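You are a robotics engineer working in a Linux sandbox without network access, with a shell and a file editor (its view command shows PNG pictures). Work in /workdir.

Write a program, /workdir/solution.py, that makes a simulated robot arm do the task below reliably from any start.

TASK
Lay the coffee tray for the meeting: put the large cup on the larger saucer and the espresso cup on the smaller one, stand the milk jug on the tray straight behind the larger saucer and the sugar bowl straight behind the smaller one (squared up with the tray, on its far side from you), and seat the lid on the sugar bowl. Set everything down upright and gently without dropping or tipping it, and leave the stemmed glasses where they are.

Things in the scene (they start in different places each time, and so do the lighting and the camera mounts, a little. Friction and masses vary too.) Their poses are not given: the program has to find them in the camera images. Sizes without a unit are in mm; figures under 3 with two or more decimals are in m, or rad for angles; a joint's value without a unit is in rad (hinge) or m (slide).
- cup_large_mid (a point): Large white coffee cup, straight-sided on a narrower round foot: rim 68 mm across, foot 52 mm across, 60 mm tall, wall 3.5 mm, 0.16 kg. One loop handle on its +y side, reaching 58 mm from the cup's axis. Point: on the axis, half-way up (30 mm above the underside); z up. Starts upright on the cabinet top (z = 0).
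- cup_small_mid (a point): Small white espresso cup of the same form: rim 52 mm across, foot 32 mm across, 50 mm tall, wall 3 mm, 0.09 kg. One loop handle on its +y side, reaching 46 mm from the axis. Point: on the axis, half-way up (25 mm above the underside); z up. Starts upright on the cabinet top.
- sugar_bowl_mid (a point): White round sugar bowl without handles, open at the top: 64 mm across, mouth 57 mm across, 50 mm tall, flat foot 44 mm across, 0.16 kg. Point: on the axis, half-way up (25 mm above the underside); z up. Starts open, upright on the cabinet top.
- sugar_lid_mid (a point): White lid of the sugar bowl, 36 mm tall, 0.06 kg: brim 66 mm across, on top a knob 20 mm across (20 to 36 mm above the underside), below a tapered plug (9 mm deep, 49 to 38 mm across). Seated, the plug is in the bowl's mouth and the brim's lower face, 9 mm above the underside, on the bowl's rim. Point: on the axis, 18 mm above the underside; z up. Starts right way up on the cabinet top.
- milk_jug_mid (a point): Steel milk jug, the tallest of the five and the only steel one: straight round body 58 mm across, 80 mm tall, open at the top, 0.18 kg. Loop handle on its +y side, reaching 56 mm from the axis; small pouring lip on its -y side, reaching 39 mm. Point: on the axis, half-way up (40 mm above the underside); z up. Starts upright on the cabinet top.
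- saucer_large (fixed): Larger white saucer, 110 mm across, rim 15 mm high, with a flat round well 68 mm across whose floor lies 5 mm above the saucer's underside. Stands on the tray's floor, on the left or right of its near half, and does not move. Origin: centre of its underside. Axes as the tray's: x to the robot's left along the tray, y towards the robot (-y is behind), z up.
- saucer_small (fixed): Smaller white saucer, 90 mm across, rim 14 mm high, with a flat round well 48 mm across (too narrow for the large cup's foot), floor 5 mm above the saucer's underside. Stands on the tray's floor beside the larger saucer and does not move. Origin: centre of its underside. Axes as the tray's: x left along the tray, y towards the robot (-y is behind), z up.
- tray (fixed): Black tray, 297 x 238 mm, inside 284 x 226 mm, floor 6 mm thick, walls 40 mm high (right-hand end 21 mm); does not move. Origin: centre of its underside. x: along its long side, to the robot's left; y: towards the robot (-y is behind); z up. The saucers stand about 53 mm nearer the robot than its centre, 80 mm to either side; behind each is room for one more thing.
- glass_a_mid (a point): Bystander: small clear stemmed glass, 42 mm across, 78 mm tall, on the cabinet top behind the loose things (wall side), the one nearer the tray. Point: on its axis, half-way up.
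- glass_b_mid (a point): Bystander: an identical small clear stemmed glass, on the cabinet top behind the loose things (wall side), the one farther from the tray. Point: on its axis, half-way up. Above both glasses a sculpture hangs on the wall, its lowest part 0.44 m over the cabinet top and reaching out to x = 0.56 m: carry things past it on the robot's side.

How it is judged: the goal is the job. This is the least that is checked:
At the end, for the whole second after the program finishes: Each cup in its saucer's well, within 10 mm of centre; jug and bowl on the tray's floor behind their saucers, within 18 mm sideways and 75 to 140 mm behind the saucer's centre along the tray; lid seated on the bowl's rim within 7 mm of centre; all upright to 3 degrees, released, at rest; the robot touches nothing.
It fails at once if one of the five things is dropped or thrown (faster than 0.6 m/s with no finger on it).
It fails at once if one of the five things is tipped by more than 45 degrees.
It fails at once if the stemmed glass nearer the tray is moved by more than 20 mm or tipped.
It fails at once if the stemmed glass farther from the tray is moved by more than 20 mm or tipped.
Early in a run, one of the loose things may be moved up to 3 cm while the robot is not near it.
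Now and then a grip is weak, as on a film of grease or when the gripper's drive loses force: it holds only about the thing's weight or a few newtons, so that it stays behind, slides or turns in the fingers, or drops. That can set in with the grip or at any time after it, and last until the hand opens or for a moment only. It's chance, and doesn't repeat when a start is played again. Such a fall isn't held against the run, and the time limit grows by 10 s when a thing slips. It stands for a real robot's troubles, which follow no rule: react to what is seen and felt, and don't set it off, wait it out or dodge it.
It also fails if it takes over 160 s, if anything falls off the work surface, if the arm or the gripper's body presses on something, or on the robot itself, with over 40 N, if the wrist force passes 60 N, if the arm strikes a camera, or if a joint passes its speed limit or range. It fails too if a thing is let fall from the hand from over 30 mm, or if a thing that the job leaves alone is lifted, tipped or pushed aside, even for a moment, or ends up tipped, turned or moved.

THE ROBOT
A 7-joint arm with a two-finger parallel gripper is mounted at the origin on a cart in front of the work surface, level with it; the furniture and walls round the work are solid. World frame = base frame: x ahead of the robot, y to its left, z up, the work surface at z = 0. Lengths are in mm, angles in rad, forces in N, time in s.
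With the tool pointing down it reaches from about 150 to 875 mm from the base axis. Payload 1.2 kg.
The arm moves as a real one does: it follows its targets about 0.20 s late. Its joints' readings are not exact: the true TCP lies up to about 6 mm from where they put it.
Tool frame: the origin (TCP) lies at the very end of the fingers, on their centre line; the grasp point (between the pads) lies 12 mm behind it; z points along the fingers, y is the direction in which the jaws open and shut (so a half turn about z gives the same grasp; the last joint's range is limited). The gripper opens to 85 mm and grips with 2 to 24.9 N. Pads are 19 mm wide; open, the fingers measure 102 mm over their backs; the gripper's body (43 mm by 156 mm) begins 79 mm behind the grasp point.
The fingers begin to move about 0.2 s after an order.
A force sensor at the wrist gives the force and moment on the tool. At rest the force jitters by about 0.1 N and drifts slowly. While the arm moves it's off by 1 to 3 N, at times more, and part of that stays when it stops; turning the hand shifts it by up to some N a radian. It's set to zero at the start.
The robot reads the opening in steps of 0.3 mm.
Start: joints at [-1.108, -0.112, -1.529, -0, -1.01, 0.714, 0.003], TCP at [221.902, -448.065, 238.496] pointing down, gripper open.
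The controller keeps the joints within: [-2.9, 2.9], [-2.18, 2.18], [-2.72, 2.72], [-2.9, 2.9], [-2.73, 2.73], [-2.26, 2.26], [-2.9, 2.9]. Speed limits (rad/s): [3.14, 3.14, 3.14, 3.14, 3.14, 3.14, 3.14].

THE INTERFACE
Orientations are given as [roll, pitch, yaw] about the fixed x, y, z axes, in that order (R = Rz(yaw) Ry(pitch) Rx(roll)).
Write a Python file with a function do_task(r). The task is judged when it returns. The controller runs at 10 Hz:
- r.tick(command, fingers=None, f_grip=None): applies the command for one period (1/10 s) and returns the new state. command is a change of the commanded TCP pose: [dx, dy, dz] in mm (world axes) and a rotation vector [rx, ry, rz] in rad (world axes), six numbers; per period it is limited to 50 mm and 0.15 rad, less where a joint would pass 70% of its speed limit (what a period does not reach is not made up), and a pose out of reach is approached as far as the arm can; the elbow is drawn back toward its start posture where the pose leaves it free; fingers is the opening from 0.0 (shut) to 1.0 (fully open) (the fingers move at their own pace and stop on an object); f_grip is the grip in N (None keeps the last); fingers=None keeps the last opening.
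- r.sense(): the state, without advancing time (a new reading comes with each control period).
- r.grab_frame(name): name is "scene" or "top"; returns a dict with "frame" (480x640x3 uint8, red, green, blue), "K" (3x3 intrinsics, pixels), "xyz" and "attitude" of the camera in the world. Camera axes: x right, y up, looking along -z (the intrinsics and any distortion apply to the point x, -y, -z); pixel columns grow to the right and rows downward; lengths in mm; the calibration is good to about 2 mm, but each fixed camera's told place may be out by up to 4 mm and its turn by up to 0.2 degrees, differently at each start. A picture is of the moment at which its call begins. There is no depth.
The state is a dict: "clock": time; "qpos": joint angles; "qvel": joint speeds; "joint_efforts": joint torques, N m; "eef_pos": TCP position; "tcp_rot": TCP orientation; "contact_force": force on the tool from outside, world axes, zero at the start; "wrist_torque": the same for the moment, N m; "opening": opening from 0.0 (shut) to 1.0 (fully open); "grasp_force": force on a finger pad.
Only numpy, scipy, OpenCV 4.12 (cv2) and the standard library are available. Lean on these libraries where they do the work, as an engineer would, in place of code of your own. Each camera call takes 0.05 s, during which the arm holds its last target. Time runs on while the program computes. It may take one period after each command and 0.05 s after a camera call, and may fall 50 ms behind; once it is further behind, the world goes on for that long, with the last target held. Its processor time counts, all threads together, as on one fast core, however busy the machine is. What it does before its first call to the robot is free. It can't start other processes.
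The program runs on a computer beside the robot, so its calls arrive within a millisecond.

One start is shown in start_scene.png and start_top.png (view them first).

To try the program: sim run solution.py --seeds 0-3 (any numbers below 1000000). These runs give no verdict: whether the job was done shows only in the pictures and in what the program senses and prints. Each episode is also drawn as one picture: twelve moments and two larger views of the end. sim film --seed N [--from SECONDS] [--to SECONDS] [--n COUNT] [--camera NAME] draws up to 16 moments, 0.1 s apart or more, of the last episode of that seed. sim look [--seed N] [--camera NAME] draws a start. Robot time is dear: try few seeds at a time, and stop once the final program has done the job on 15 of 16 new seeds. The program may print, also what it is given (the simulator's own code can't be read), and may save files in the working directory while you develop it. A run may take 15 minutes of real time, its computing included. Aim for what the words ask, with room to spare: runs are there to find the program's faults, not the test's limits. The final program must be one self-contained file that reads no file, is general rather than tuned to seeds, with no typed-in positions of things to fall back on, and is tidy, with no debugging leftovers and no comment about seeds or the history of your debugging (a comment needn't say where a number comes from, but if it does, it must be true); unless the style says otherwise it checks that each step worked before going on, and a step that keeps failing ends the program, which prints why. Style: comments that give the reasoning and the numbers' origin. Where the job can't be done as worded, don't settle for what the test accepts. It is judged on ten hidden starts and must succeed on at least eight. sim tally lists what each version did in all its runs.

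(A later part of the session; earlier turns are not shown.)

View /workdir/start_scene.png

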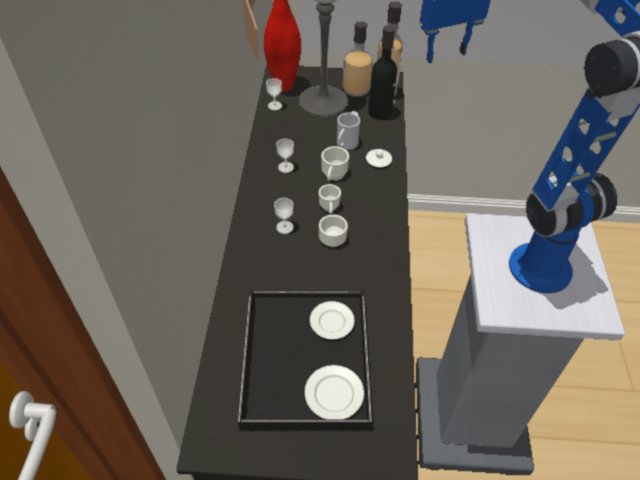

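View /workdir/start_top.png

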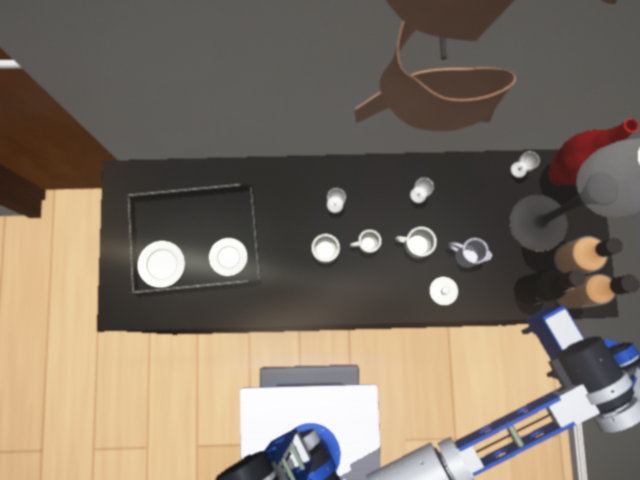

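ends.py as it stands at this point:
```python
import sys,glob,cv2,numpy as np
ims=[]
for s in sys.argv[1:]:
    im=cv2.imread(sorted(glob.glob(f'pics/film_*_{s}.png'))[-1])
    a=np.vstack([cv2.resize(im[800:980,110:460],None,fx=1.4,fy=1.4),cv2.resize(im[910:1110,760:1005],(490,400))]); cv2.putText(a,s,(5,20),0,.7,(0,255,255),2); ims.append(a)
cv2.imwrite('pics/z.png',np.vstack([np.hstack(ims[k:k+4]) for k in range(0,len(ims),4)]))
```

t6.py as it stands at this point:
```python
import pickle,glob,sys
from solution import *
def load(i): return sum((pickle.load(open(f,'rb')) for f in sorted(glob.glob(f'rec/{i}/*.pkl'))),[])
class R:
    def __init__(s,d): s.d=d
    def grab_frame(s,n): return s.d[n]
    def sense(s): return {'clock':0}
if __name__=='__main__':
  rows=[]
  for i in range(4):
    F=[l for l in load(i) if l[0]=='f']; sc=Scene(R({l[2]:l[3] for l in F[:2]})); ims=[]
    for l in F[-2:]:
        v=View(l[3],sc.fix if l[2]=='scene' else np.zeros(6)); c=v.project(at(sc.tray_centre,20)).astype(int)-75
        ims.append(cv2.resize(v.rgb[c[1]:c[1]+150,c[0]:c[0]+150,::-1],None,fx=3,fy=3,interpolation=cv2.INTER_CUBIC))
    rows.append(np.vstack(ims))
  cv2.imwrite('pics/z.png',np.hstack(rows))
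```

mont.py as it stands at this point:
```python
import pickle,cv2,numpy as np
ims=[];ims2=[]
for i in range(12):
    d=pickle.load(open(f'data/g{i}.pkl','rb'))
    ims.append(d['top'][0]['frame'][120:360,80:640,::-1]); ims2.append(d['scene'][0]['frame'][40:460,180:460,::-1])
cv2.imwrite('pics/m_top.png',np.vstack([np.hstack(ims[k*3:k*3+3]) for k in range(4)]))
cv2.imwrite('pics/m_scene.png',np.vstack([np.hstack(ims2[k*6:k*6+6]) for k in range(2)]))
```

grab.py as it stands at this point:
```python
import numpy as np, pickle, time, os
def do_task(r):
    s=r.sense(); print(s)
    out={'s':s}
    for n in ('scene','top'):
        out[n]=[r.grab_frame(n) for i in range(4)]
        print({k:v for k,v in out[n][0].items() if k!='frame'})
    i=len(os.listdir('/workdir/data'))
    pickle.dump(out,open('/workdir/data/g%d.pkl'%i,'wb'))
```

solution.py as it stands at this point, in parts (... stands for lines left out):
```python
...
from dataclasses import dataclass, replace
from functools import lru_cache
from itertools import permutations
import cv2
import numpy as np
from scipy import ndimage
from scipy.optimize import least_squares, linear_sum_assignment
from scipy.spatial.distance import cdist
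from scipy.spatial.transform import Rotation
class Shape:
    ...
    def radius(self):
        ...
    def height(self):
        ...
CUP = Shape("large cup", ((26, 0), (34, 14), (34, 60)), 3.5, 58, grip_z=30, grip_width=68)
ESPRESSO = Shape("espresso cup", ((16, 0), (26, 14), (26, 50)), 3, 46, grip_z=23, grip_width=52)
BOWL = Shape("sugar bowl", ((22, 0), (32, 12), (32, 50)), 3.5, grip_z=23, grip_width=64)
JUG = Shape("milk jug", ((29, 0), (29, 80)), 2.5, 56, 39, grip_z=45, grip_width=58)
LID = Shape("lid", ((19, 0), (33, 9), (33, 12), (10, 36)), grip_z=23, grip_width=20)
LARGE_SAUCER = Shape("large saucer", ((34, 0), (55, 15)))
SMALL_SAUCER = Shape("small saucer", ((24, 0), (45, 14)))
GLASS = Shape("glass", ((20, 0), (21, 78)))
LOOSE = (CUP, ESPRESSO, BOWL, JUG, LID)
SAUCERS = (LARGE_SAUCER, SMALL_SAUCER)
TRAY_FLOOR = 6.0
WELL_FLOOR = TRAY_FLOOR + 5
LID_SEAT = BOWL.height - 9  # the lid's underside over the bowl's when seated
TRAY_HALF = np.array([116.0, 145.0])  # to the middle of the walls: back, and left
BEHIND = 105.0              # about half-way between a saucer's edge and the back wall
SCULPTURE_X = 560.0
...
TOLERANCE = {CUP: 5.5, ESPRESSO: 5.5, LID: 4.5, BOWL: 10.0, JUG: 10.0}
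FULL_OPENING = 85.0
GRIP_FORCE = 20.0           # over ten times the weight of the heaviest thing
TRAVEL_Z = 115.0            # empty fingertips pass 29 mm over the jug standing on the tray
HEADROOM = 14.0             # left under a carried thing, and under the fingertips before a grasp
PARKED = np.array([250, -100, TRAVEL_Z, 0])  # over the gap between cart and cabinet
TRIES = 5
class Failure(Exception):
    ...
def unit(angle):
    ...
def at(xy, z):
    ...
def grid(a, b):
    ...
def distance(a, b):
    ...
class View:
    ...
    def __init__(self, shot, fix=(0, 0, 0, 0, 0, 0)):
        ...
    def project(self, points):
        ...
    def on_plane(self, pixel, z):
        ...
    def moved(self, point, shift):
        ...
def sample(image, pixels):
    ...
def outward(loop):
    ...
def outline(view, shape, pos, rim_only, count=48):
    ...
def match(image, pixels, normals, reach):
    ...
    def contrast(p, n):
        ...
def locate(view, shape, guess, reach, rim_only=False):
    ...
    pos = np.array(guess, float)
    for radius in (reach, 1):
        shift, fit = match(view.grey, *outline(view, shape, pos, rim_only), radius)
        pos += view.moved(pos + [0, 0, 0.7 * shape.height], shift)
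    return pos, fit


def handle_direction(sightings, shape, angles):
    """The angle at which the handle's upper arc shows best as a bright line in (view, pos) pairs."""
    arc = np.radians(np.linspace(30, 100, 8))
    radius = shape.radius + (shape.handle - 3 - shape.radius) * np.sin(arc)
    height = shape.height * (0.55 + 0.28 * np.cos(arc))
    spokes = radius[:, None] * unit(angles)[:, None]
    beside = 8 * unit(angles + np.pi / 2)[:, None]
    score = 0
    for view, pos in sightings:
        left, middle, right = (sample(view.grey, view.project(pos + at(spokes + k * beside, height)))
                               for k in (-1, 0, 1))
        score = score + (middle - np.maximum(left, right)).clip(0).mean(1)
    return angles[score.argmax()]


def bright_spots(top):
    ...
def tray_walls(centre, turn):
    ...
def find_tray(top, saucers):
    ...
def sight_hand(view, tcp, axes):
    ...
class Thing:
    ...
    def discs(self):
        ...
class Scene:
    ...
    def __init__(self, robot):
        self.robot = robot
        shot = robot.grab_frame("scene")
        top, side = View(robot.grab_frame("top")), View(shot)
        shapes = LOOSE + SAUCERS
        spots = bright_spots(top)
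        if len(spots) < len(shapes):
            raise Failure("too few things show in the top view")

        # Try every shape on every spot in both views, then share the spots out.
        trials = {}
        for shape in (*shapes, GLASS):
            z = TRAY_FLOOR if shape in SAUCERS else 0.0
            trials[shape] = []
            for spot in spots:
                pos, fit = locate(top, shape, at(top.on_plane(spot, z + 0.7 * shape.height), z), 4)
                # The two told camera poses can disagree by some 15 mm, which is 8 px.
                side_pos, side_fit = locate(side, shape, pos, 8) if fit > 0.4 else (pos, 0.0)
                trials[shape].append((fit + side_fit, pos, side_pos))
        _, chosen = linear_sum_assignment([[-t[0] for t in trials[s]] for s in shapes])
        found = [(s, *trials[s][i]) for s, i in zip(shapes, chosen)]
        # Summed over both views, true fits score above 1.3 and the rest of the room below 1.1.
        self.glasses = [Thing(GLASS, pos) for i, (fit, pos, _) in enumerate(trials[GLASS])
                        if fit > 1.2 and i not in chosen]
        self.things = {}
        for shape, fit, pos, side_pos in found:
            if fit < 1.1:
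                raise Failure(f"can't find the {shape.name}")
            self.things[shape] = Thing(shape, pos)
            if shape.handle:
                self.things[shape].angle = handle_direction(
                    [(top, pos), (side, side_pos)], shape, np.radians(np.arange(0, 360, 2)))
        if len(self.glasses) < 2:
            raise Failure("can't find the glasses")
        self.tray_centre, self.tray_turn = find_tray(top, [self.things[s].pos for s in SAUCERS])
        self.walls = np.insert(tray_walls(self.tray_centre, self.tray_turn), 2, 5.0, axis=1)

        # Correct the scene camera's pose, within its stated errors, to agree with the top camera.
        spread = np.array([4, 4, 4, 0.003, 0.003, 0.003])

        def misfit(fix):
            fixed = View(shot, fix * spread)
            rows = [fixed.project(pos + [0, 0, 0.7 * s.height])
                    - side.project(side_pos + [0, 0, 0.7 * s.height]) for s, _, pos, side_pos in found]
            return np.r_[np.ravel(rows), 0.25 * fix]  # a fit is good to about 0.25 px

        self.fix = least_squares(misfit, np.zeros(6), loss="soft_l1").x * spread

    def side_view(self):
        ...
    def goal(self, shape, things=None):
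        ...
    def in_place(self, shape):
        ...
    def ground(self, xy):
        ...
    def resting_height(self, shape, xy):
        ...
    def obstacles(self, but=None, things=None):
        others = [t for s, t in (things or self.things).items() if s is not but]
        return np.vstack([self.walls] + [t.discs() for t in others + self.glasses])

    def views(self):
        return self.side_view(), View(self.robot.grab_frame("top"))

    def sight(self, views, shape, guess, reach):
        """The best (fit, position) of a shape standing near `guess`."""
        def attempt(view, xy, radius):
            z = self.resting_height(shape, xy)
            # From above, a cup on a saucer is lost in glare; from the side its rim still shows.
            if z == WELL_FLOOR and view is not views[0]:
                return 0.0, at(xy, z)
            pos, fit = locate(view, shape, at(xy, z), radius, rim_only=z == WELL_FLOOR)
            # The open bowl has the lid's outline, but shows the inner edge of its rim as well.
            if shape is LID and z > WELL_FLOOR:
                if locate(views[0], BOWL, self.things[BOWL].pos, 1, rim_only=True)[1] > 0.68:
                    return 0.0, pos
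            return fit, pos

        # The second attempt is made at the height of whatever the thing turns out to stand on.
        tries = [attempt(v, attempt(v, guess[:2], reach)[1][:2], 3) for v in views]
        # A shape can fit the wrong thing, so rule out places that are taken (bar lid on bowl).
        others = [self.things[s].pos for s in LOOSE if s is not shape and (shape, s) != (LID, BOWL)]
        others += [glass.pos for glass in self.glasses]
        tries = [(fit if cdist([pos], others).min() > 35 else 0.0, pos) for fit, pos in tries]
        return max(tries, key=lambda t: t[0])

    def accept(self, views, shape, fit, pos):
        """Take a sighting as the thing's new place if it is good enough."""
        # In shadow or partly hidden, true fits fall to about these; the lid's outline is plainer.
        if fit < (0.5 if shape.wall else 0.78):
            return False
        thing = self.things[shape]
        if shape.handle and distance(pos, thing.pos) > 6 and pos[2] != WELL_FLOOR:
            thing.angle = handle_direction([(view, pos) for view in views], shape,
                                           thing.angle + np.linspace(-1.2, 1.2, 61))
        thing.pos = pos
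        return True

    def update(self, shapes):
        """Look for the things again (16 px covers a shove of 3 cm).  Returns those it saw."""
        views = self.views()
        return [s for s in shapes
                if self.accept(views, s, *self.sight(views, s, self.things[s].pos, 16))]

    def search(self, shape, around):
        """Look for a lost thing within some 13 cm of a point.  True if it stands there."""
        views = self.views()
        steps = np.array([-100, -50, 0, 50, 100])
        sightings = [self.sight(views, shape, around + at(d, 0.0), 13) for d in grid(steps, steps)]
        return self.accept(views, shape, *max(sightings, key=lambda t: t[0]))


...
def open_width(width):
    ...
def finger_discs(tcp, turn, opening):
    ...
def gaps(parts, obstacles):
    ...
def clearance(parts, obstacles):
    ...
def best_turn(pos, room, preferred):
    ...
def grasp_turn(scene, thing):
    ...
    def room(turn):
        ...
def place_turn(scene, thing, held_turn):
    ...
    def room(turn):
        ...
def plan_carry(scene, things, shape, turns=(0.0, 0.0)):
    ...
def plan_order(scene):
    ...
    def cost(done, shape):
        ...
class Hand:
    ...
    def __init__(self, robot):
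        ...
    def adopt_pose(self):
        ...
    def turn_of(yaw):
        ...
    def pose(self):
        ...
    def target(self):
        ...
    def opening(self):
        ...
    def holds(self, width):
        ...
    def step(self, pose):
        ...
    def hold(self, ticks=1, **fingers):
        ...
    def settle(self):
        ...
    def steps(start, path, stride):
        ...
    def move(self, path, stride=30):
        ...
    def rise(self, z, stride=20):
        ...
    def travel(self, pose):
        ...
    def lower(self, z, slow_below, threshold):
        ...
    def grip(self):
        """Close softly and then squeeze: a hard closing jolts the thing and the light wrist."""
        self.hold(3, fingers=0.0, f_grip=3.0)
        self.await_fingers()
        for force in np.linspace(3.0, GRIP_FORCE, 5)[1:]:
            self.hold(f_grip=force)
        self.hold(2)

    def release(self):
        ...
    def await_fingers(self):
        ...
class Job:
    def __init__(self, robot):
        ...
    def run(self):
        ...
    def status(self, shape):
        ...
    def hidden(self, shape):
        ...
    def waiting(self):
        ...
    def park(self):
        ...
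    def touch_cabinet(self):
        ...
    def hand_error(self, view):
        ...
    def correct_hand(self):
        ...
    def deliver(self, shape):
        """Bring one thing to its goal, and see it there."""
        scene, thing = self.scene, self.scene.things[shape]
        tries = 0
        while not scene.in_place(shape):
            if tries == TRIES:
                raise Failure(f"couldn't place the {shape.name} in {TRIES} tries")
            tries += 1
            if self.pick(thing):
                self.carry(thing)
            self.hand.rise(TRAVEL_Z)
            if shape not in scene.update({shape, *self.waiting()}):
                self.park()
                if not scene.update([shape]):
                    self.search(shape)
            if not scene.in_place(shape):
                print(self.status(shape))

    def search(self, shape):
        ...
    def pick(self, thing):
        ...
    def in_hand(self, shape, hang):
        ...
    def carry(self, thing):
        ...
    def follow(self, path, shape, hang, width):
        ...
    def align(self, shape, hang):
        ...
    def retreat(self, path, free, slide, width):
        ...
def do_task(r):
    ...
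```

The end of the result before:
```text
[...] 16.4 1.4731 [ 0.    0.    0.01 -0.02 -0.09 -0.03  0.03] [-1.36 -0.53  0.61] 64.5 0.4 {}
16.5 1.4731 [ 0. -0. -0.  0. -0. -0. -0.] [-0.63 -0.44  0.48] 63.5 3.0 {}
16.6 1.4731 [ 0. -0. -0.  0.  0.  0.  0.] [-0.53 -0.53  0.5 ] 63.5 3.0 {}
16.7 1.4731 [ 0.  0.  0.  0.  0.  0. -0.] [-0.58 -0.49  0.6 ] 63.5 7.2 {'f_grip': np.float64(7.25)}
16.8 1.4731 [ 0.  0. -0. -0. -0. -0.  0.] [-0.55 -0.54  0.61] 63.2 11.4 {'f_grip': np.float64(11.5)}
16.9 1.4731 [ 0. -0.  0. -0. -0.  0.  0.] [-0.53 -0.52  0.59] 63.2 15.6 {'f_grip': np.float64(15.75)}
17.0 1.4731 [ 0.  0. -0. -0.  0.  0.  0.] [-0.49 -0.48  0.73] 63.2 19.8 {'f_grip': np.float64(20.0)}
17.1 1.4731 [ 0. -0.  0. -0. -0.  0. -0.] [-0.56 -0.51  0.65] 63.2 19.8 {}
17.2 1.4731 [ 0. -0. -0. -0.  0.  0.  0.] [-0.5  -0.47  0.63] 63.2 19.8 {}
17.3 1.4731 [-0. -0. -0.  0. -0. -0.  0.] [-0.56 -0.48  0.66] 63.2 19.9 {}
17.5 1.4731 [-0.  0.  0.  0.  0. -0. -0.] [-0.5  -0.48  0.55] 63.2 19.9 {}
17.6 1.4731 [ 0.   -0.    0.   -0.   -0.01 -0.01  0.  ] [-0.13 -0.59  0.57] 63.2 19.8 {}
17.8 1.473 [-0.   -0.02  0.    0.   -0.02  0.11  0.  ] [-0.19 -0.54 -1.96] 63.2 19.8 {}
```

```bash
cd /workdir; sed -i 's/^GRIP_FORCE = 20.0 .*/GRIP_FORCE = 15.0           # some eight times the weight of the heaviest thing/' solution.py; python3 - <<'E'
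s=open('solution.py').read()
a='''            self.hold(f_grip=force)
        self.hold(2)
'''
assert a in s
open('solution.py','w').write(s.replace(a,'''            self.hold(f_grip=float(force))
        self.hold()
'''))
E
rm -rf rec/*; sim run solution.py --seeds 200-203 | grep -v drawn
```

```text
seed 200: ran (101.97 s, 1.32 s of it while the program computed)
  peaks (forces smoothed over 0.04 s; joint_speed as a share of its limit): {'wrist_N': 6.81, 'joint_speed': 0.32}
  printed:
    order: espresso cup, milk jug, large cup, sugar bowl, lid
    the tray is laid: large cup 3.4 mm from its goal, espresso cup 1.9 mm from its goal, sugar bowl 0.5 mm from its goal, milk jug 1.2 mm from its goal, lid 1.1 mm from its goal
seed 201: ran (101.78 s, 1.53 s of it while the program computed)
  peaks (forces smoothed over 0.04 s; joint_speed as a share of its limit): {'wrist_N': 6.96, 'joint_speed': 0.39}
  printed:
    order: milk jug, large cup, sugar bowl, lid, espresso cup
    the tray is laid: large cup 2.0 mm from its goal, espresso cup 2.0 mm from its goal, sugar bowl 1.1 mm from its goal, milk jug 0.8 mm from its goal, lid 0.7 mm from its goal
seed 202: ran (104.27 s, 1.38 s of it while the program computed)
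  peaks (forces smoothed over 0.04 s; joint_speed as a share of its limit): {'wrist_N': 6.52, 'joint_speed': 0.42}
  printed:
    order: milk jug, sugar bowl, espresso cup, lid, large cup
    the tray is laid: large cup 1.6 mm from its goal, espresso cup 1.8 mm from its goal, sugar bowl 3.3 mm from its goal, milk jug 1.2 mm from its goal, lid 1.4 mm from its goal
seed 203: ran (100.54 s, 1.24 s of it while the program computed)
  peaks (forces smoothed over 0.04 s; joint_speed as a share of its limit): {'wrist_N': 5.29, 'joint_speed': 0.35}
  printed:
    order: milk jug, large cup, sugar bowl, espresso cup, lid
    the tray is laid: large cup 3.2 mm from its goal, espresso cup 0.3 mm from its goal, sugar bowl 0.4 mm from its goal, milk jug 3.2 mm from its goal, lid 0.8 mm from its goal
4 run
```

```bash
cd /workdir; sim run solution.py --seeds 204-207 | grep -v -E "drawn|order"; python3 ends.py 200 201 202 203 204 205 206 207
```

View /workdir/pics/z.png

```text
seed 204: ran (109.7 s, 1.45 s of it while the program computed)
  peaks (forces smoothed over 0.04 s; joint_speed as a share of its limit): {'wrist_N': 4.87, 'joint_speed': 0.35}
  printed:
    poor grip on the lid: 19 mm, 6 N
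    lid 517.7 mm from its goal
    the tray is laid: large cup 2.0 mm from its goal, espresso cup 1.8 mm from its goal, sugar bowl 0.9 mm from its goal, milk jug 1.2 mm from its goal, lid 0.9 mm from its goal
seed 205: ran (2.25 s, 0.85 s of it while the program computed)
  peaks (forces smoothed over 0.04 s; joint_speed as a share of its limit): {'wrist_N': 0.01, 'joint_speed': 0.0}
  printed:
    stopped: can't find the milk jug
seed 206: ran (111.17 s, 1.17 s of it while the program computed)
  peaks (forces smoothed over 0.04 s; joint_speed as a share of its limit): {'wrist_N': 6.45, 'joint_speed': 0.41}
  printed:
    the milk jug slipped
    milk jug 226.8 mm from its goal
    the tray is laid: large cup 2.0 mm from its goal, espresso cup 2.8 mm from its goal, sugar bowl 2.0 mm from its goal, milk jug 1.1 mm from its goal, lid 0.4 mm from its goal
seed 207: ran (102.76 s, 1.36 s of it while the program computed)
  peaks (forces smoothed over 0.04 s; joint_speed as a share of its limit): {'wrist_N': 6.56, 'joint_speed': 0.33}
  printed:
    the tray is laid: large cup 1.4 mm from its goal, espresso cup 2.0 mm from its goal, sugar bowl 3.2 mm from its goal, milk jug 0.8 mm from its goal, lid 0.2 mm from its goal
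4 run
Traceback (most recent call last):
  File "/workdir/ends.py", line 4, in <module>
    im=cv2.imread(sorted(glob.glob(f'pics/film_*_{s}.png'))[-1])
                  ~~~~~~~~~~~~~~~~~~~~~~~~~~~~~~~~~~~~~~~~~^^^^
IndexError: list index out of range
```

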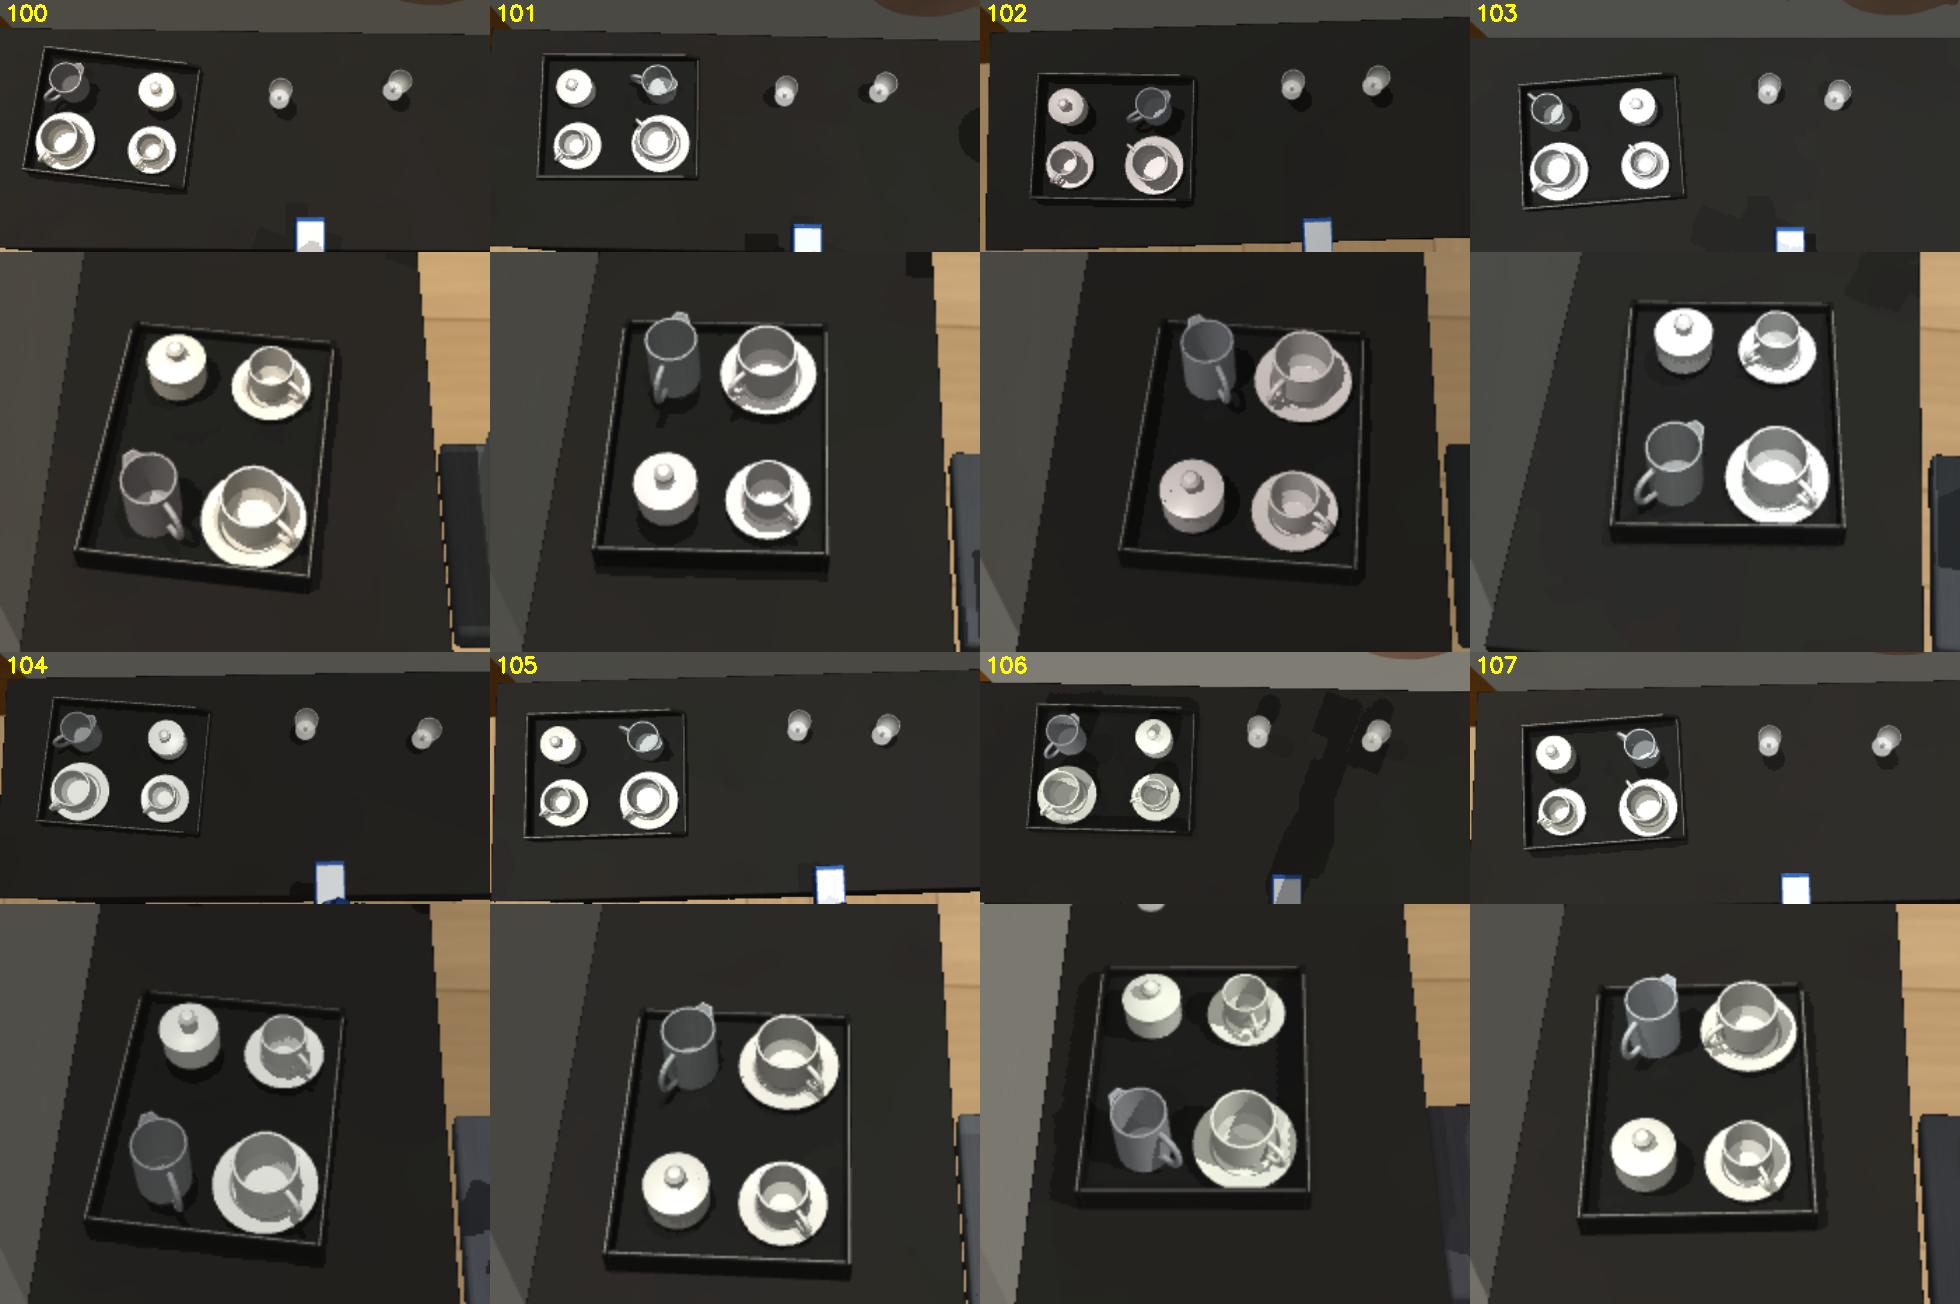

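```bash
cd /workdir; sed -i 's/for i in range(4)/for i in range(1)/; s/i=len(os.listdir(.\/workdir\/data.))/i=len(os.listdir("\/workdir\/data"))/' grab.py; sim run grab.py --seeds 205 >/dev/null; for s in $(seq 300 329); do sim run grab.py --seeds $s > /dev/null; done; ls data | wc -l; cat > t11.py <<'E'
from t6 import *
import solution,os
old=solution.linear_sum_assignment; bad=[]
for i in range(len(os.listdir('data'))):
    d=pickle.load(open(f'data/g{i}.pkl','rb')); keep={}
    def spy(M): keep['M']=-np.array(M); keep['c']=old(M)[1]; return old(M)
    solution.linear_sum_assignment=spy
    try: sc=Scene(R({k:d[k][0] for k in('top','scene')})); e=[len(sc.glasses)]+[round(np.degrees(sc.things[s].angle)) for s in(CUP,ESPRESSO,JUG)]+[round(np.degrees(sc.tray_turn),1)]
    except Failure as x: e=x; bad.append(i)
    M=keep['M'];c=keep['c']; marg=[]
    for k in range(7):
        N=M.copy(); N[k,c[k]]=-9; r_,c_=old(-N); marg.append(M[range(7),c].sum()-N[r_,c_].sum())
    print(i,M.shape[1],M[range(7),c].round(2),'rest',np.delete(M,c,1).max().round(2),'margin',round(min(marg),2),e)
ims=[]
for i in (bad+[12])[:4]:
    d=pickle.load(open(f'data/g{i}.pkl','rb')); v=View(d['top'][0]); im=v.rgb[...,::-1].copy()
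    for s in bright_spots(v): im[int(s[1]),int(s[0])]=(0,0,255)
    ims.append(np.hstack([cv2.resize(im[160:330,290:560],None,fx=3,fy=3,interpolation=0),cv2.resize(d['scene'][0]['frame'][90:260,260:430,::-1],None,fx=3,fy=3)]))
cv2.imwrite('pics/z.png',np.vstack(ims))
E
python3 t11.py
```

View /workdir/pics/z.png

```text
43
0 21 [1.55 1.54 1.47 1.49 1.95 1.99 1.99] rest 0.98 margin 0.74 [4, 114, 56, 102, np.float64(-6.8)]
1 27 [1.64 1.6  1.55 1.52 1.94 1.99 1.99] rest 1.0 margin 0.67 [3, 64, 106, 66, np.float64(6.0)]
2 22 [1.46 1.52 1.53 1.48 1.95 1.98 1.98] rest 0.91 margin 0.67 [4, 122, 80, 62, np.float64(-5.5)]
3 31 [1.59 1.58 1.49 1.4  1.94 1.99 1.99] rest 1.01 margin 0.71 [4, 76, 54, 56, np.float64(1.0)]
4 23 [1.67 1.47 1.53 1.44 1.95 1.99 1.99] rest 0.83 margin 0.79 [4, 122, 104, 80, np.float64(-5.8)]
5 25 [1.54 1.58 1.58 1.41 1.93 1.99 1.99] rest 1.04 margin 0.83 [3, 82, 94, 116, np.float64(-2.9)]
6 26 [1.61 1.51 1.53 1.45 1.94 1.98 1.99] rest 0.95 margin 0.72 [3, 58, 98, 64, np.float64(-1.5)]
7 28 [1.56 1.56 1.57 1.51 1.93 1.99 1.99] rest 0.97 margin 0.92 [3, 124, 70, 100, np.float64(-3.8)]
8 24 [1.52 1.49 1.46 1.52 1.94 1.97 1.99] rest 1.03 margin 0.67 [3, 72, 118, 100, np.float64(4.2)]
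9 23 [1.64 1.59 1.6  1.53 1.92 1.99 1.99] rest 0.97 margin 0.85 [3, 64, 72, 80, np.float64(-4.6)]
10 35 [1.59 1.57 1.48 1.57 1.94 1.97 1.99] rest 0.83 margin 0.78 [3, 78, 74, 120, np.float64(3.7)]
11 30 [1.52 1.6  1.52 1.4  1.94 1.96 1.99] rest 0.9 margin 0.85 [3, 102, 122, 114, np.float64(-6.3)]
12 25 [1.49 1.37 1.49 0.99 1.94 1.97 1.98] rest 0.94 margin 0.65 can't find the milk jug
13 24 [1.64 1.66 1.58 1.63 1.96 1.99 1.99] rest 1.0 margin 0.77 [4, 92, 110, 118, np.float64(-3.4)]
14 33 [1.65 1.53 1.58 1.63 1.94 1.99 1.99] rest 0.91 margin 0.81 [3, 120, 84, 96, np.float64(5.8)]
15 27 [1.62 1.43 1.42 1.45 1.94 1.99 1.99] rest 0.82 margin 0.56 [3, 74, 88, 82, np.float64(0.7)]
16 29 [1.63 1.55 1.68 1.49 1.94 1.99 1.99] rest 1.03 margin 0.91 [3, 74, 54, 54, np.float64(-3.2)]
17 26 [1.55 1.55 1.63 1.5  1.96 1.99 1.99] rest 1.01 margin 0.95 [3, 70, 64, 88, np.float64(2.0)]
18 27 [1.6  1.48 1.51 1.52 1.94 1.99 1.99] rest 1.02 margin 0.66 [3, 82, 80, 78, np.float64(0.8)]
19 22 [1.51 1.57 1.55 1.51 1.94 1.99 1.99] rest 0.96 margin 0.78 [3, 78, 68, 266, np.float64(5.1)]
20 19 [1.59 1.53 1.75 1.54 1.96 1.96 1.99] rest 0.98 margin 0.97 [3, 94, 104, 72, np.float64(5.7)]
21 20 [1.56 1.44 1.44 1.56 1.94 1.98 1.99] rest 0.99 margin 0.76 [4, 64, 86, 78, np.float64(0.2)]
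22 32 [1.62 1.57 1.5  1.46 1.95 1.98 1.99] rest 1.01 margin 0.8 [3, 94, 110, 98, np.float64(1.5)]
23 17 [1.59 1.69 1.63 1.67 1.95 1.97 1.98] rest 0.99 margin 0.96 [3, 122, 88, 90, np.float64(2.5)]
24 19 [1.22 1.78 1.66 1.53 1.93 1.98 1.99] rest 0.99 margin 0.85 [3, 58, 92, 86, np.float64(2.8)]
25 27 [1.61 1.56 1.47 1.51 1.93 1.98 1.99] rest 1.01 margin 0.76 [3, 76, 100, 108, np.float64(-6.6)]
26 26 [1.51 1.54 1.51 1.51 1.93 1.99 1.99] rest 0.91 margin 0.85 [3, 76, 122, 92, np.float64(-1.3)]
27 21 [1.58 1.47 1.52 1.47 1.93 1.99 1.99] rest 0.97 margin 0.82 [4, 92, 62, 98, np.float64(0.9)]
28 31 [1.61 1.5  1.62 1.5  1.93 1.96 1.99] rest 0.96 margin 0.89 [3, 114, 124, 120, np.float64(3.2)]
29 23 [1.58 1.65 1.59 1.52 1.92 1.95 1.98] rest 0.97 margin 0.91 [3, 88, 116, 90, np.float64(0.1)]
30 26 [1.48 1.53 1.47 1.52 1.96 1.99 1.99] rest 0.97 margin 0.78 [4, 94, 90, 96, np.float64(4.3)]
31 24 [1.52 1.55 1.48 1.42 1.95 1.98 1.99] rest 0.98 margin 0.65 [4, 110, 86, 68, np.float64(-5.2)]
32 30 [1.61 1.56 1.59 1.47 1.91 1.99 1.99] rest 0.96 margin 0.95 [3, 66, 78, 56, np.float64(-3.0)]
33 25 [1.59 1.52 1.61 1.45 1.95 1.97 1.99] rest 1.04 margin 0.78 [4, 68, 76, 88, np.float64(2.3)]
34 27 [1.61 1.52 1.54 1.48 1.94 1.98 1.99] rest 1.02 margin 0.92 [3, 68, 80, 60, np.float64(2.9)]
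35 28 [1.64 1.6  1.54 1.53 1.94 1.97 1.99] rest 1.01 margin 0.73 [4, 90, 76, 112, np.float64(-3.6)]
36 35 [1.6  1.51 1.63 1.59 1.95 1.99 1.99] rest 1.03 margin 0.92 [4, 60, 122, 110, np.float64(3.4)]
37 20 [1.54 1.49 1.5  1.42 1.95 1.98 1.99] rest 0.95 margin 0.82 [3, 112, 80, 122, np.float64(-2.6)]
38 31 [1.57 1.52 1.55 1.49 1.92 1.99 1.99] rest 1.02 margin 0.78 [3, 104, 64, 120, np.float64(2.0)]
39 27 [1.64 1.61 1.57 1.51 1.94 1.98 1.98] rest 1.01 margin 0.9 [3, 110, 102, 60, np.float64(5.7)]
40 24 [1.63 1.59 1.61 1.57 1.92 1.97 1.99] rest 1.02 margin 0.9 [3, 96, 110, 78, np.float64(-4.8)]
41 22 [1.6  1.59 1.6  1.53 1.89 1.98 1.99] rest 0.98 margin 0.84 [3, 122, 110, 110, np.float64(2.2)]
42 18 [1.66 1.54 1.63 1.57 1.91 1.99 1.99] rest 0.99 margin 0.88 [3, 82, 106, 62, np.float64(6.4)]
```

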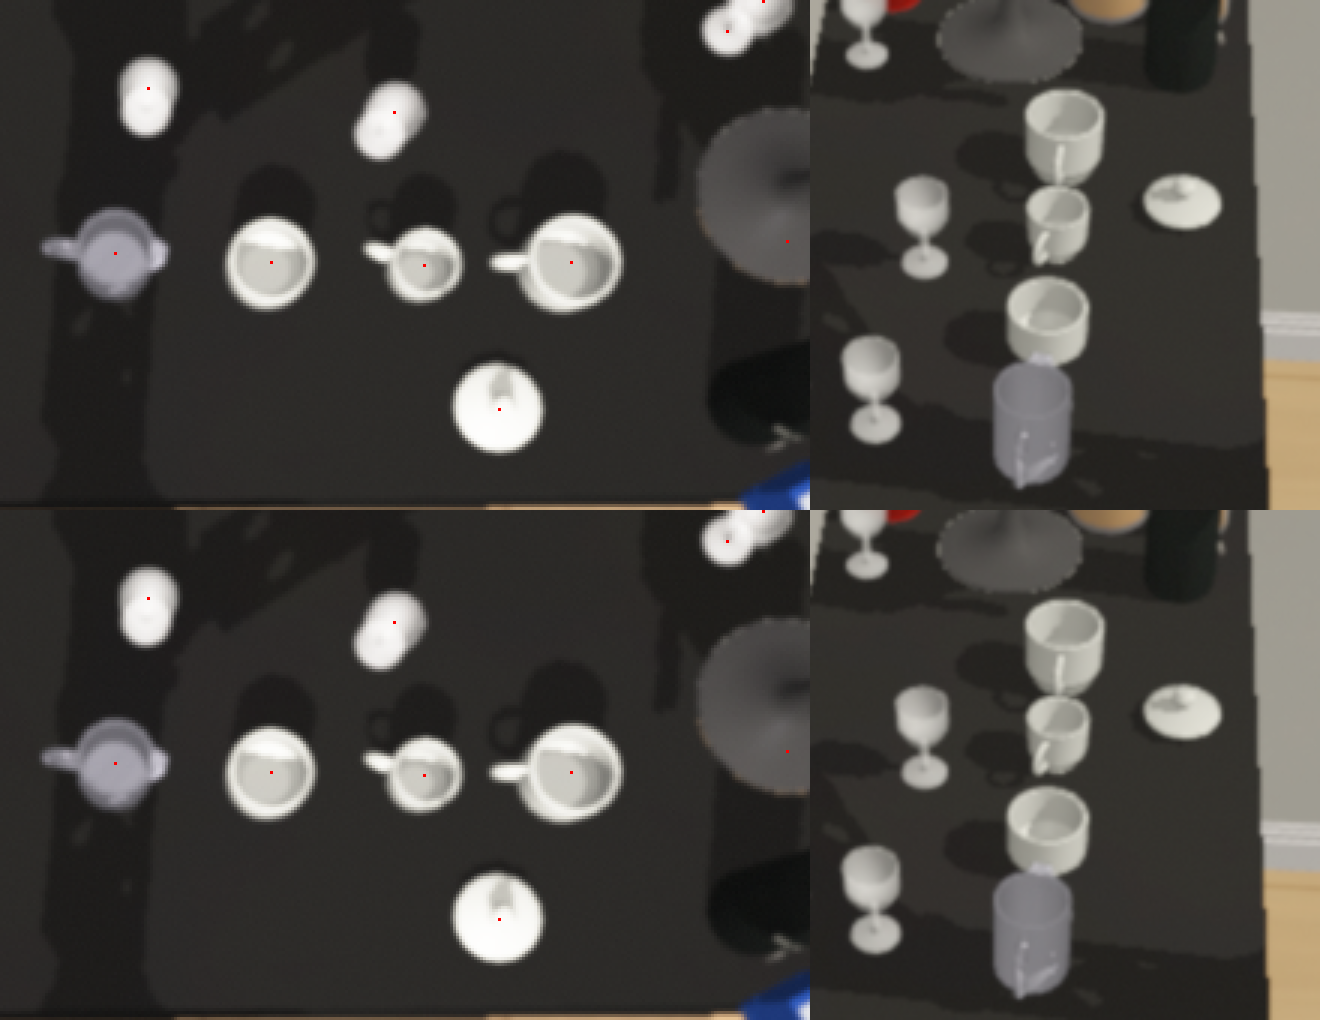

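```bash
cd /workdir; python3 - <<'E'
s=open('solution.py').read()
def rep(a,b):
    global s
    assert s.count(a)==1,(s.count(a),a)
    s=s.replace(a,b)
rep('''def handle_direction(''','''def recognise(view, shape, guess, reach):
    """As `locate`, for a thing on dark ground that may stand in shadow, where no rim shows."""
    pos, fit = locate(view, shape, guess, reach)
    if shape.wall and fit < 0.65:
        # A bare silhouette fits wrong things more easily, so it counts for less.
        bare_pos, bare_fit = locate(view, replace(shape, wall=0), guess, reach)
        if 0.7 * bare_fit > fit:
            return bare_pos, 0.7 * bare_fit
    return pos, fit


def handle_direction(''')
rep('''                pos, fit = locate(top, shape, at(top.on_plane(spot, z + 0.7 * shape.height), z), 4)
''','''                guess = at(top.on_plane(spot, z + 0.7 * shape.height), z)
                pos, fit = recognise(top, shape, guess, 4)
''')
rep('side_pos, side_fit = locate(side, shape, pos, 8)','side_pos, side_fit = recognise(side, shape, pos, 8)')
rep('''            if shape.handle:
                self.things[shape].angle = handle_direction(
                    [(top, pos), (side, side_pos)], shape, np.radians(np.arange(0, 360, 2)))''','''            if shape.handle:  # on the +y side, which keeps the jug's lip from being taken for it
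                self.things[shape].angle = handle_direction(
                    [(top, pos), (side, side_pos)], shape, np.radians(np.arange(0, 181, 2)))''')
a=s.index('    def sight(self'); b=s.index('    def update(self')
s=s[:a]+'''    def sight(self, views, shape, guess, reach):
        """(fit, position, view) for each view that shows the shape standing near `guess`."""
        def attempt(view, xy, radius):
            z = self.resting_height(shape, xy)
            if z == WELL_FLOOR:
                # From above, a cup on a saucer is lost in glare; from the side its rim still shows.
                pos, fit = locate(view, shape, at(xy, z), radius, rim_only=True)
                return pos, fit * (view is views[0])
            pos, fit = recognise(view, shape, at(xy, z), radius)
            if shape is LID and z > WELL_FLOOR:
                # The open bowl has the lid's outline, but shows the inner edge of its rim as well.
                fit *= locate(views[0], BOWL, self.things[BOWL].pos, 1, rim_only=True)[1] < 0.68
            return pos, fit

        # A shape can fit the wrong thing, so rule out places that are taken (bar lid on bowl).
        taken = [self.things[s].pos for s in LOOSE if s is not shape and (shape, s) != (LID, BOWL)]
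        taken += [glass.pos for glass in self.glasses]
        sightings = []
        for view in views:
            # The second attempt is made at the height of whatever the thing turns out to stand on.
            pos, fit = attempt(view, attempt(view, guess[:2], reach)[0][:2], 3)
            # Chance fits stay under these; the lid's outline is plainer than the others'.
            if fit > (0.5 if shape.wall else 0.78) and cdist([pos], taken).min() > 35:
                sightings.append((fit, pos, view))
        return sightings

    def accept(self, shape, sightings):
        """Take the best of the sightings, if there is any, as the thing's new place."""
        if not sightings:
            return False
        thing, pos = self.things[shape], max(sightings, key=lambda s: s[0])[1]
        views = {view for _, other, view in sightings if distance(other, pos) < 5}
        # One view alone is a poor guide to the handle, worth asking only if the thing has moved.
        if shape.handle and pos[2] != WELL_FLOOR and (len(views) > 1 or distance(pos, thing.pos) > 6):
            thing.angle = handle_direction([(view, pos) for view in views], shape,
                                           thing.angle + np.linspace(-1.2, 1.2, 61))
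        thing.pos = pos
        return True

'''+s[b:]
rep('''        return [s for s in shapes
                if self.accept(views, s, *self.sight(views, s, self.things[s].pos, 16))]''','''        return [s for s in shapes if self.accept(s, self.sight(views, s, self.things[s].pos, 16))]''')
rep('''        sightings = [self.sight(views, shape, around + at(d, 0.0), 13) for d in grid(steps, steps)]
        return self.accept(views, shape, *max(sightings, key=lambda t: t[0]))''','''        return self.accept(shape, [sighting for step in grid(steps, steps)
                                   for sighting in self.sight(views, shape, around + at(step, 0.0), 13)])''')
rep('''            if self.pick(thing):
                self.carry(thing)
            self.hand.rise(TRAVEL_Z)
            if shape not in scene.update({shape, *self.waiting()}):
                self.park()
''','''            picked = self.pick(thing)
            if picked:
                self.carry(thing)
            self.hand.rise(TRAVEL_Z)
            if not picked or shape not in scene.update({shape, *self.waiting()}):
                self.park()  # for a clear look
''')
open('solution.py','w').write(s)
E
OMP_NUM_THREADS=1 python3 t11.py | cut -c1-130; rm -rf rec/*;  cat solution.py wrap.txt > dev.py; sim run dev.py --seeds 205
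```

```text
0 21 [1.55 1.54 1.47 1.49 1.95 1.99 1.99] rest 0.98 margin 0.74 [4, 114, 56, 102, np.float64(-6.8)]
1 27 [1.64 1.6  1.55 1.52 1.94 1.99 1.99] rest 1.0 margin 0.67 [3, 64, 106, 66, np.float64(6.0)]
2 22 [1.46 1.52 1.53 1.48 1.95 1.98 1.98] rest 0.91 margin 0.63 [4, 122, 80, 62, np.float64(-5.5)]
3 31 [1.59 1.58 1.49 1.4  1.94 1.99 1.99] rest 1.01 margin 0.71 [4, 76, 54, 56, np.float64(1.0)]
4 23 [1.67 1.47 1.53 1.44 1.95 1.99 1.99] rest 0.83 margin 0.79 [4, 122, 104, 80, np.float64(-5.8)]
5 25 [1.54 1.58 1.58 1.41 1.93 1.99 1.99] rest 1.04 margin 0.83 [3, 82, 94, 116, np.float64(-2.9)]
6 26 [1.61 1.51 1.53 1.45 1.94 1.98 1.99] rest 0.95 margin 0.72 [3, 58, 98, 64, np.float64(-1.5)]
7 28 [1.56 1.56 1.57 1.51 1.93 1.99 1.99] rest 0.97 margin 0.92 [3, 124, 70, 100, np.float64(-3.8)]
8 24 [1.52 1.49 1.46 1.52 1.94 1.97 1.99] rest 1.03 margin 0.58 [3, 72, 118, 100, np.float64(4.2)]
9 23 [1.64 1.59 1.6  1.53 1.92 1.99 1.99] rest 0.97 margin 0.81 [3, 64, 72, 80, np.float64(-4.6)]
10 35 [1.59 1.57 1.48 1.57 1.94 1.97 1.99] rest 0.83 margin 0.67 [3, 78, 74, 120, np.float64(3.7)]
11 30 [1.52 1.6  1.52 1.4  1.94 1.96 1.99] rest 0.9 margin 0.81 [3, 102, 122, 114, np.float64(-6.3)]
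12 25 [1.49 1.37 1.49 1.12 1.94 1.97 1.98] rest 0.94 margin 0.67 [4, 88, 70, 82, np.float64(-4.1)]
13 24 [1.64 1.66 1.58 1.63 1.96 1.99 1.99] rest 1.0 margin 0.74 [4, 92, 110, 118, np.float64(-3.4)]
14 33 [1.65 1.53 1.58 1.63 1.94 1.99 1.99] rest 0.91 margin 0.81 [3, 120, 84, 96, np.float64(5.8)]
15 27 [1.62 1.43 1.42 1.45 1.94 1.99 1.99] rest 0.82 margin 0.56 [3, 74, 88, 82, np.float64(0.7)]
16 29 [1.63 1.55 1.68 1.49 1.94 1.99 1.99] rest 1.03 margin 0.91 [3, 74, 54, 54, np.float64(-3.2)]
17 26 [1.55 1.55 1.63 1.5  1.96 1.99 1.99] rest 1.01 margin 0.95 [3, 70, 64, 88, np.float64(2.0)]
18 27 [1.6  1.48 1.51 1.52 1.94 1.99 1.99] rest 1.02 margin 0.64 [3, 82, 80, 78, np.float64(0.8)]
19 22 [1.51 1.57 1.55 1.51 1.94 1.99 1.99] rest 0.96 margin 0.65 [3, 78, 68, 92, np.float64(5.1)]
20 19 [1.59 1.53 1.75 1.54 1.96 1.96 1.99] rest 0.98 margin 0.78 [3, 94, 104, 72, np.float64(5.7)]
21 20 [1.56 1.44 1.44 1.56 1.94 1.98 1.99] rest 0.99 margin 0.64 [4, 64, 86, 78, np.float64(0.2)]
22 32 [1.62 1.57 1.5  1.46 1.95 1.98 1.99] rest 1.01 margin 0.79 [3, 94, 110, 98, np.float64(1.5)]
23 17 [1.59 1.69 1.63 1.67 1.95 1.97 1.98] rest 0.99 margin 0.96 [3, 122, 88, 90, np.float64(2.5)]
24 19 [1.26 1.78 1.66 1.53 1.93 1.98 1.99] rest 0.99 margin 0.76 [3, 58, 92, 86, np.float64(2.8)]
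25 27 [1.61 1.56 1.47 1.51 1.93 1.98 1.99] rest 1.01 margin 0.65 [3, 76, 100, 108, np.float64(-6.6)]
26 26 [1.51 1.54 1.51 1.51 1.93 1.99 1.99] rest 0.91 margin 0.85 [3, 76, 122, 92, np.float64(-1.3)]
27 21 [1.58 1.47 1.52 1.47 1.93 1.99 1.99] rest 0.97 margin 0.66 [4, 92, 62, 98, np.float64(0.9)]
28 31 [1.61 1.5  1.62 1.5  1.93 1.96 1.99] rest 0.96 margin 0.7 [3, 114, 124, 120, np.float64(3.2)]
29 23 [1.58 1.65 1.59 1.52 1.92 1.95 1.98] rest 0.97 margin 0.91 [3, 88, 116, 90, np.float64(0.1)]
30 26 [1.48 1.53 1.47 1.52 1.96 1.99 1.99] rest 0.97 margin 0.78 [4, 94, 90, 96, np.float64(4.3)]
31 24 [1.52 1.55 1.48 1.42 1.95 1.98 1.99] rest 0.98 margin 0.64 [4, 110, 86, 68, np.float64(-5.2)]
32 30 [1.61 1.56 1.59 1.47 1.91 1.99 1.99] rest 0.96 margin 0.95 [3, 66, 78, 56, np.float64(-3.0)]
33 25 [1.59 1.52 1.61 1.45 1.95 1.97 1.99] rest 1.04 margin 0.78 [4, 68, 76, 88, np.float64(2.3)]
34 27 [1.61 1.52 1.54 1.48 1.94 1.98 1.99] rest 1.02 margin 0.78 [3, 68, 80, 60, np.float64(2.9)]
35 28 [1.64 1.6  1.54 1.53 1.94 1.97 1.99] rest 1.01 margin 0.64 [4, 90, 76, 112, np.float64(-3.6)]
36 35 [1.6  1.51 1.63 1.59 1.95 1.99 1.99] rest 1.03 margin 0.75 [4, 60, 122, 110, np.float64(3.4)]
37 20 [1.54 1.49 1.5  1.42 1.95 1.98 1.99] rest 0.95 margin 0.81 [3, 112, 80, 122, np.float64(-2.6)]
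38 31 [1.57 1.52 1.55 1.49 1.92 1.99 1.99] rest 1.02 margin 0.78 [3, 104, 64, 120, np.float64(2.0)]
39 27 [1.64 1.61 1.57 1.51 1.94 1.98 1.98] rest 1.01 margin 0.9 [3, 110, 102, 60, np.float64(5.7)]
40 24 [1.63 1.59 1.61 1.57 1.92 1.97 1.99] rest 1.02 margin 0.78 [3, 96, 110, 78, np.float64(-4.8)]
41 22 [1.6  1.59 1.6  1.53 1.89 1.98 1.99] rest 0.98 margin 0.75 [3, 122, 110, 110, np.float64(2.2)]
42 18 [1.66 1.54 1.63 1.57 1.91 1.99 1.99] rest 0.99 margin 0.76 [3, 82, 106, 62, np.float64(6.4)]
seed 205: ran (100.92 s, 1.97 s of it while the program computed)
  peaks (forces smoothed over 0.04 s; joint_speed as a share of its limit): {'wrist_N': 6.92, 'joint_speed': 0.33}
  printed:
    order: milk jug, sugar bowl, espresso cup, large cup, lid
    the tray is laid: large cup 2.5 mm from its goal, espresso cup 0.3 mm from its goal, sugar bowl 0.5 mm from its goal, milk jug 4.3 mm from its goal, lid 1.4 mm from its goal
    END 99.475 rec 0
seed 205 drawn, picture: /workdir/pics/film_73_205.png
1 run
```

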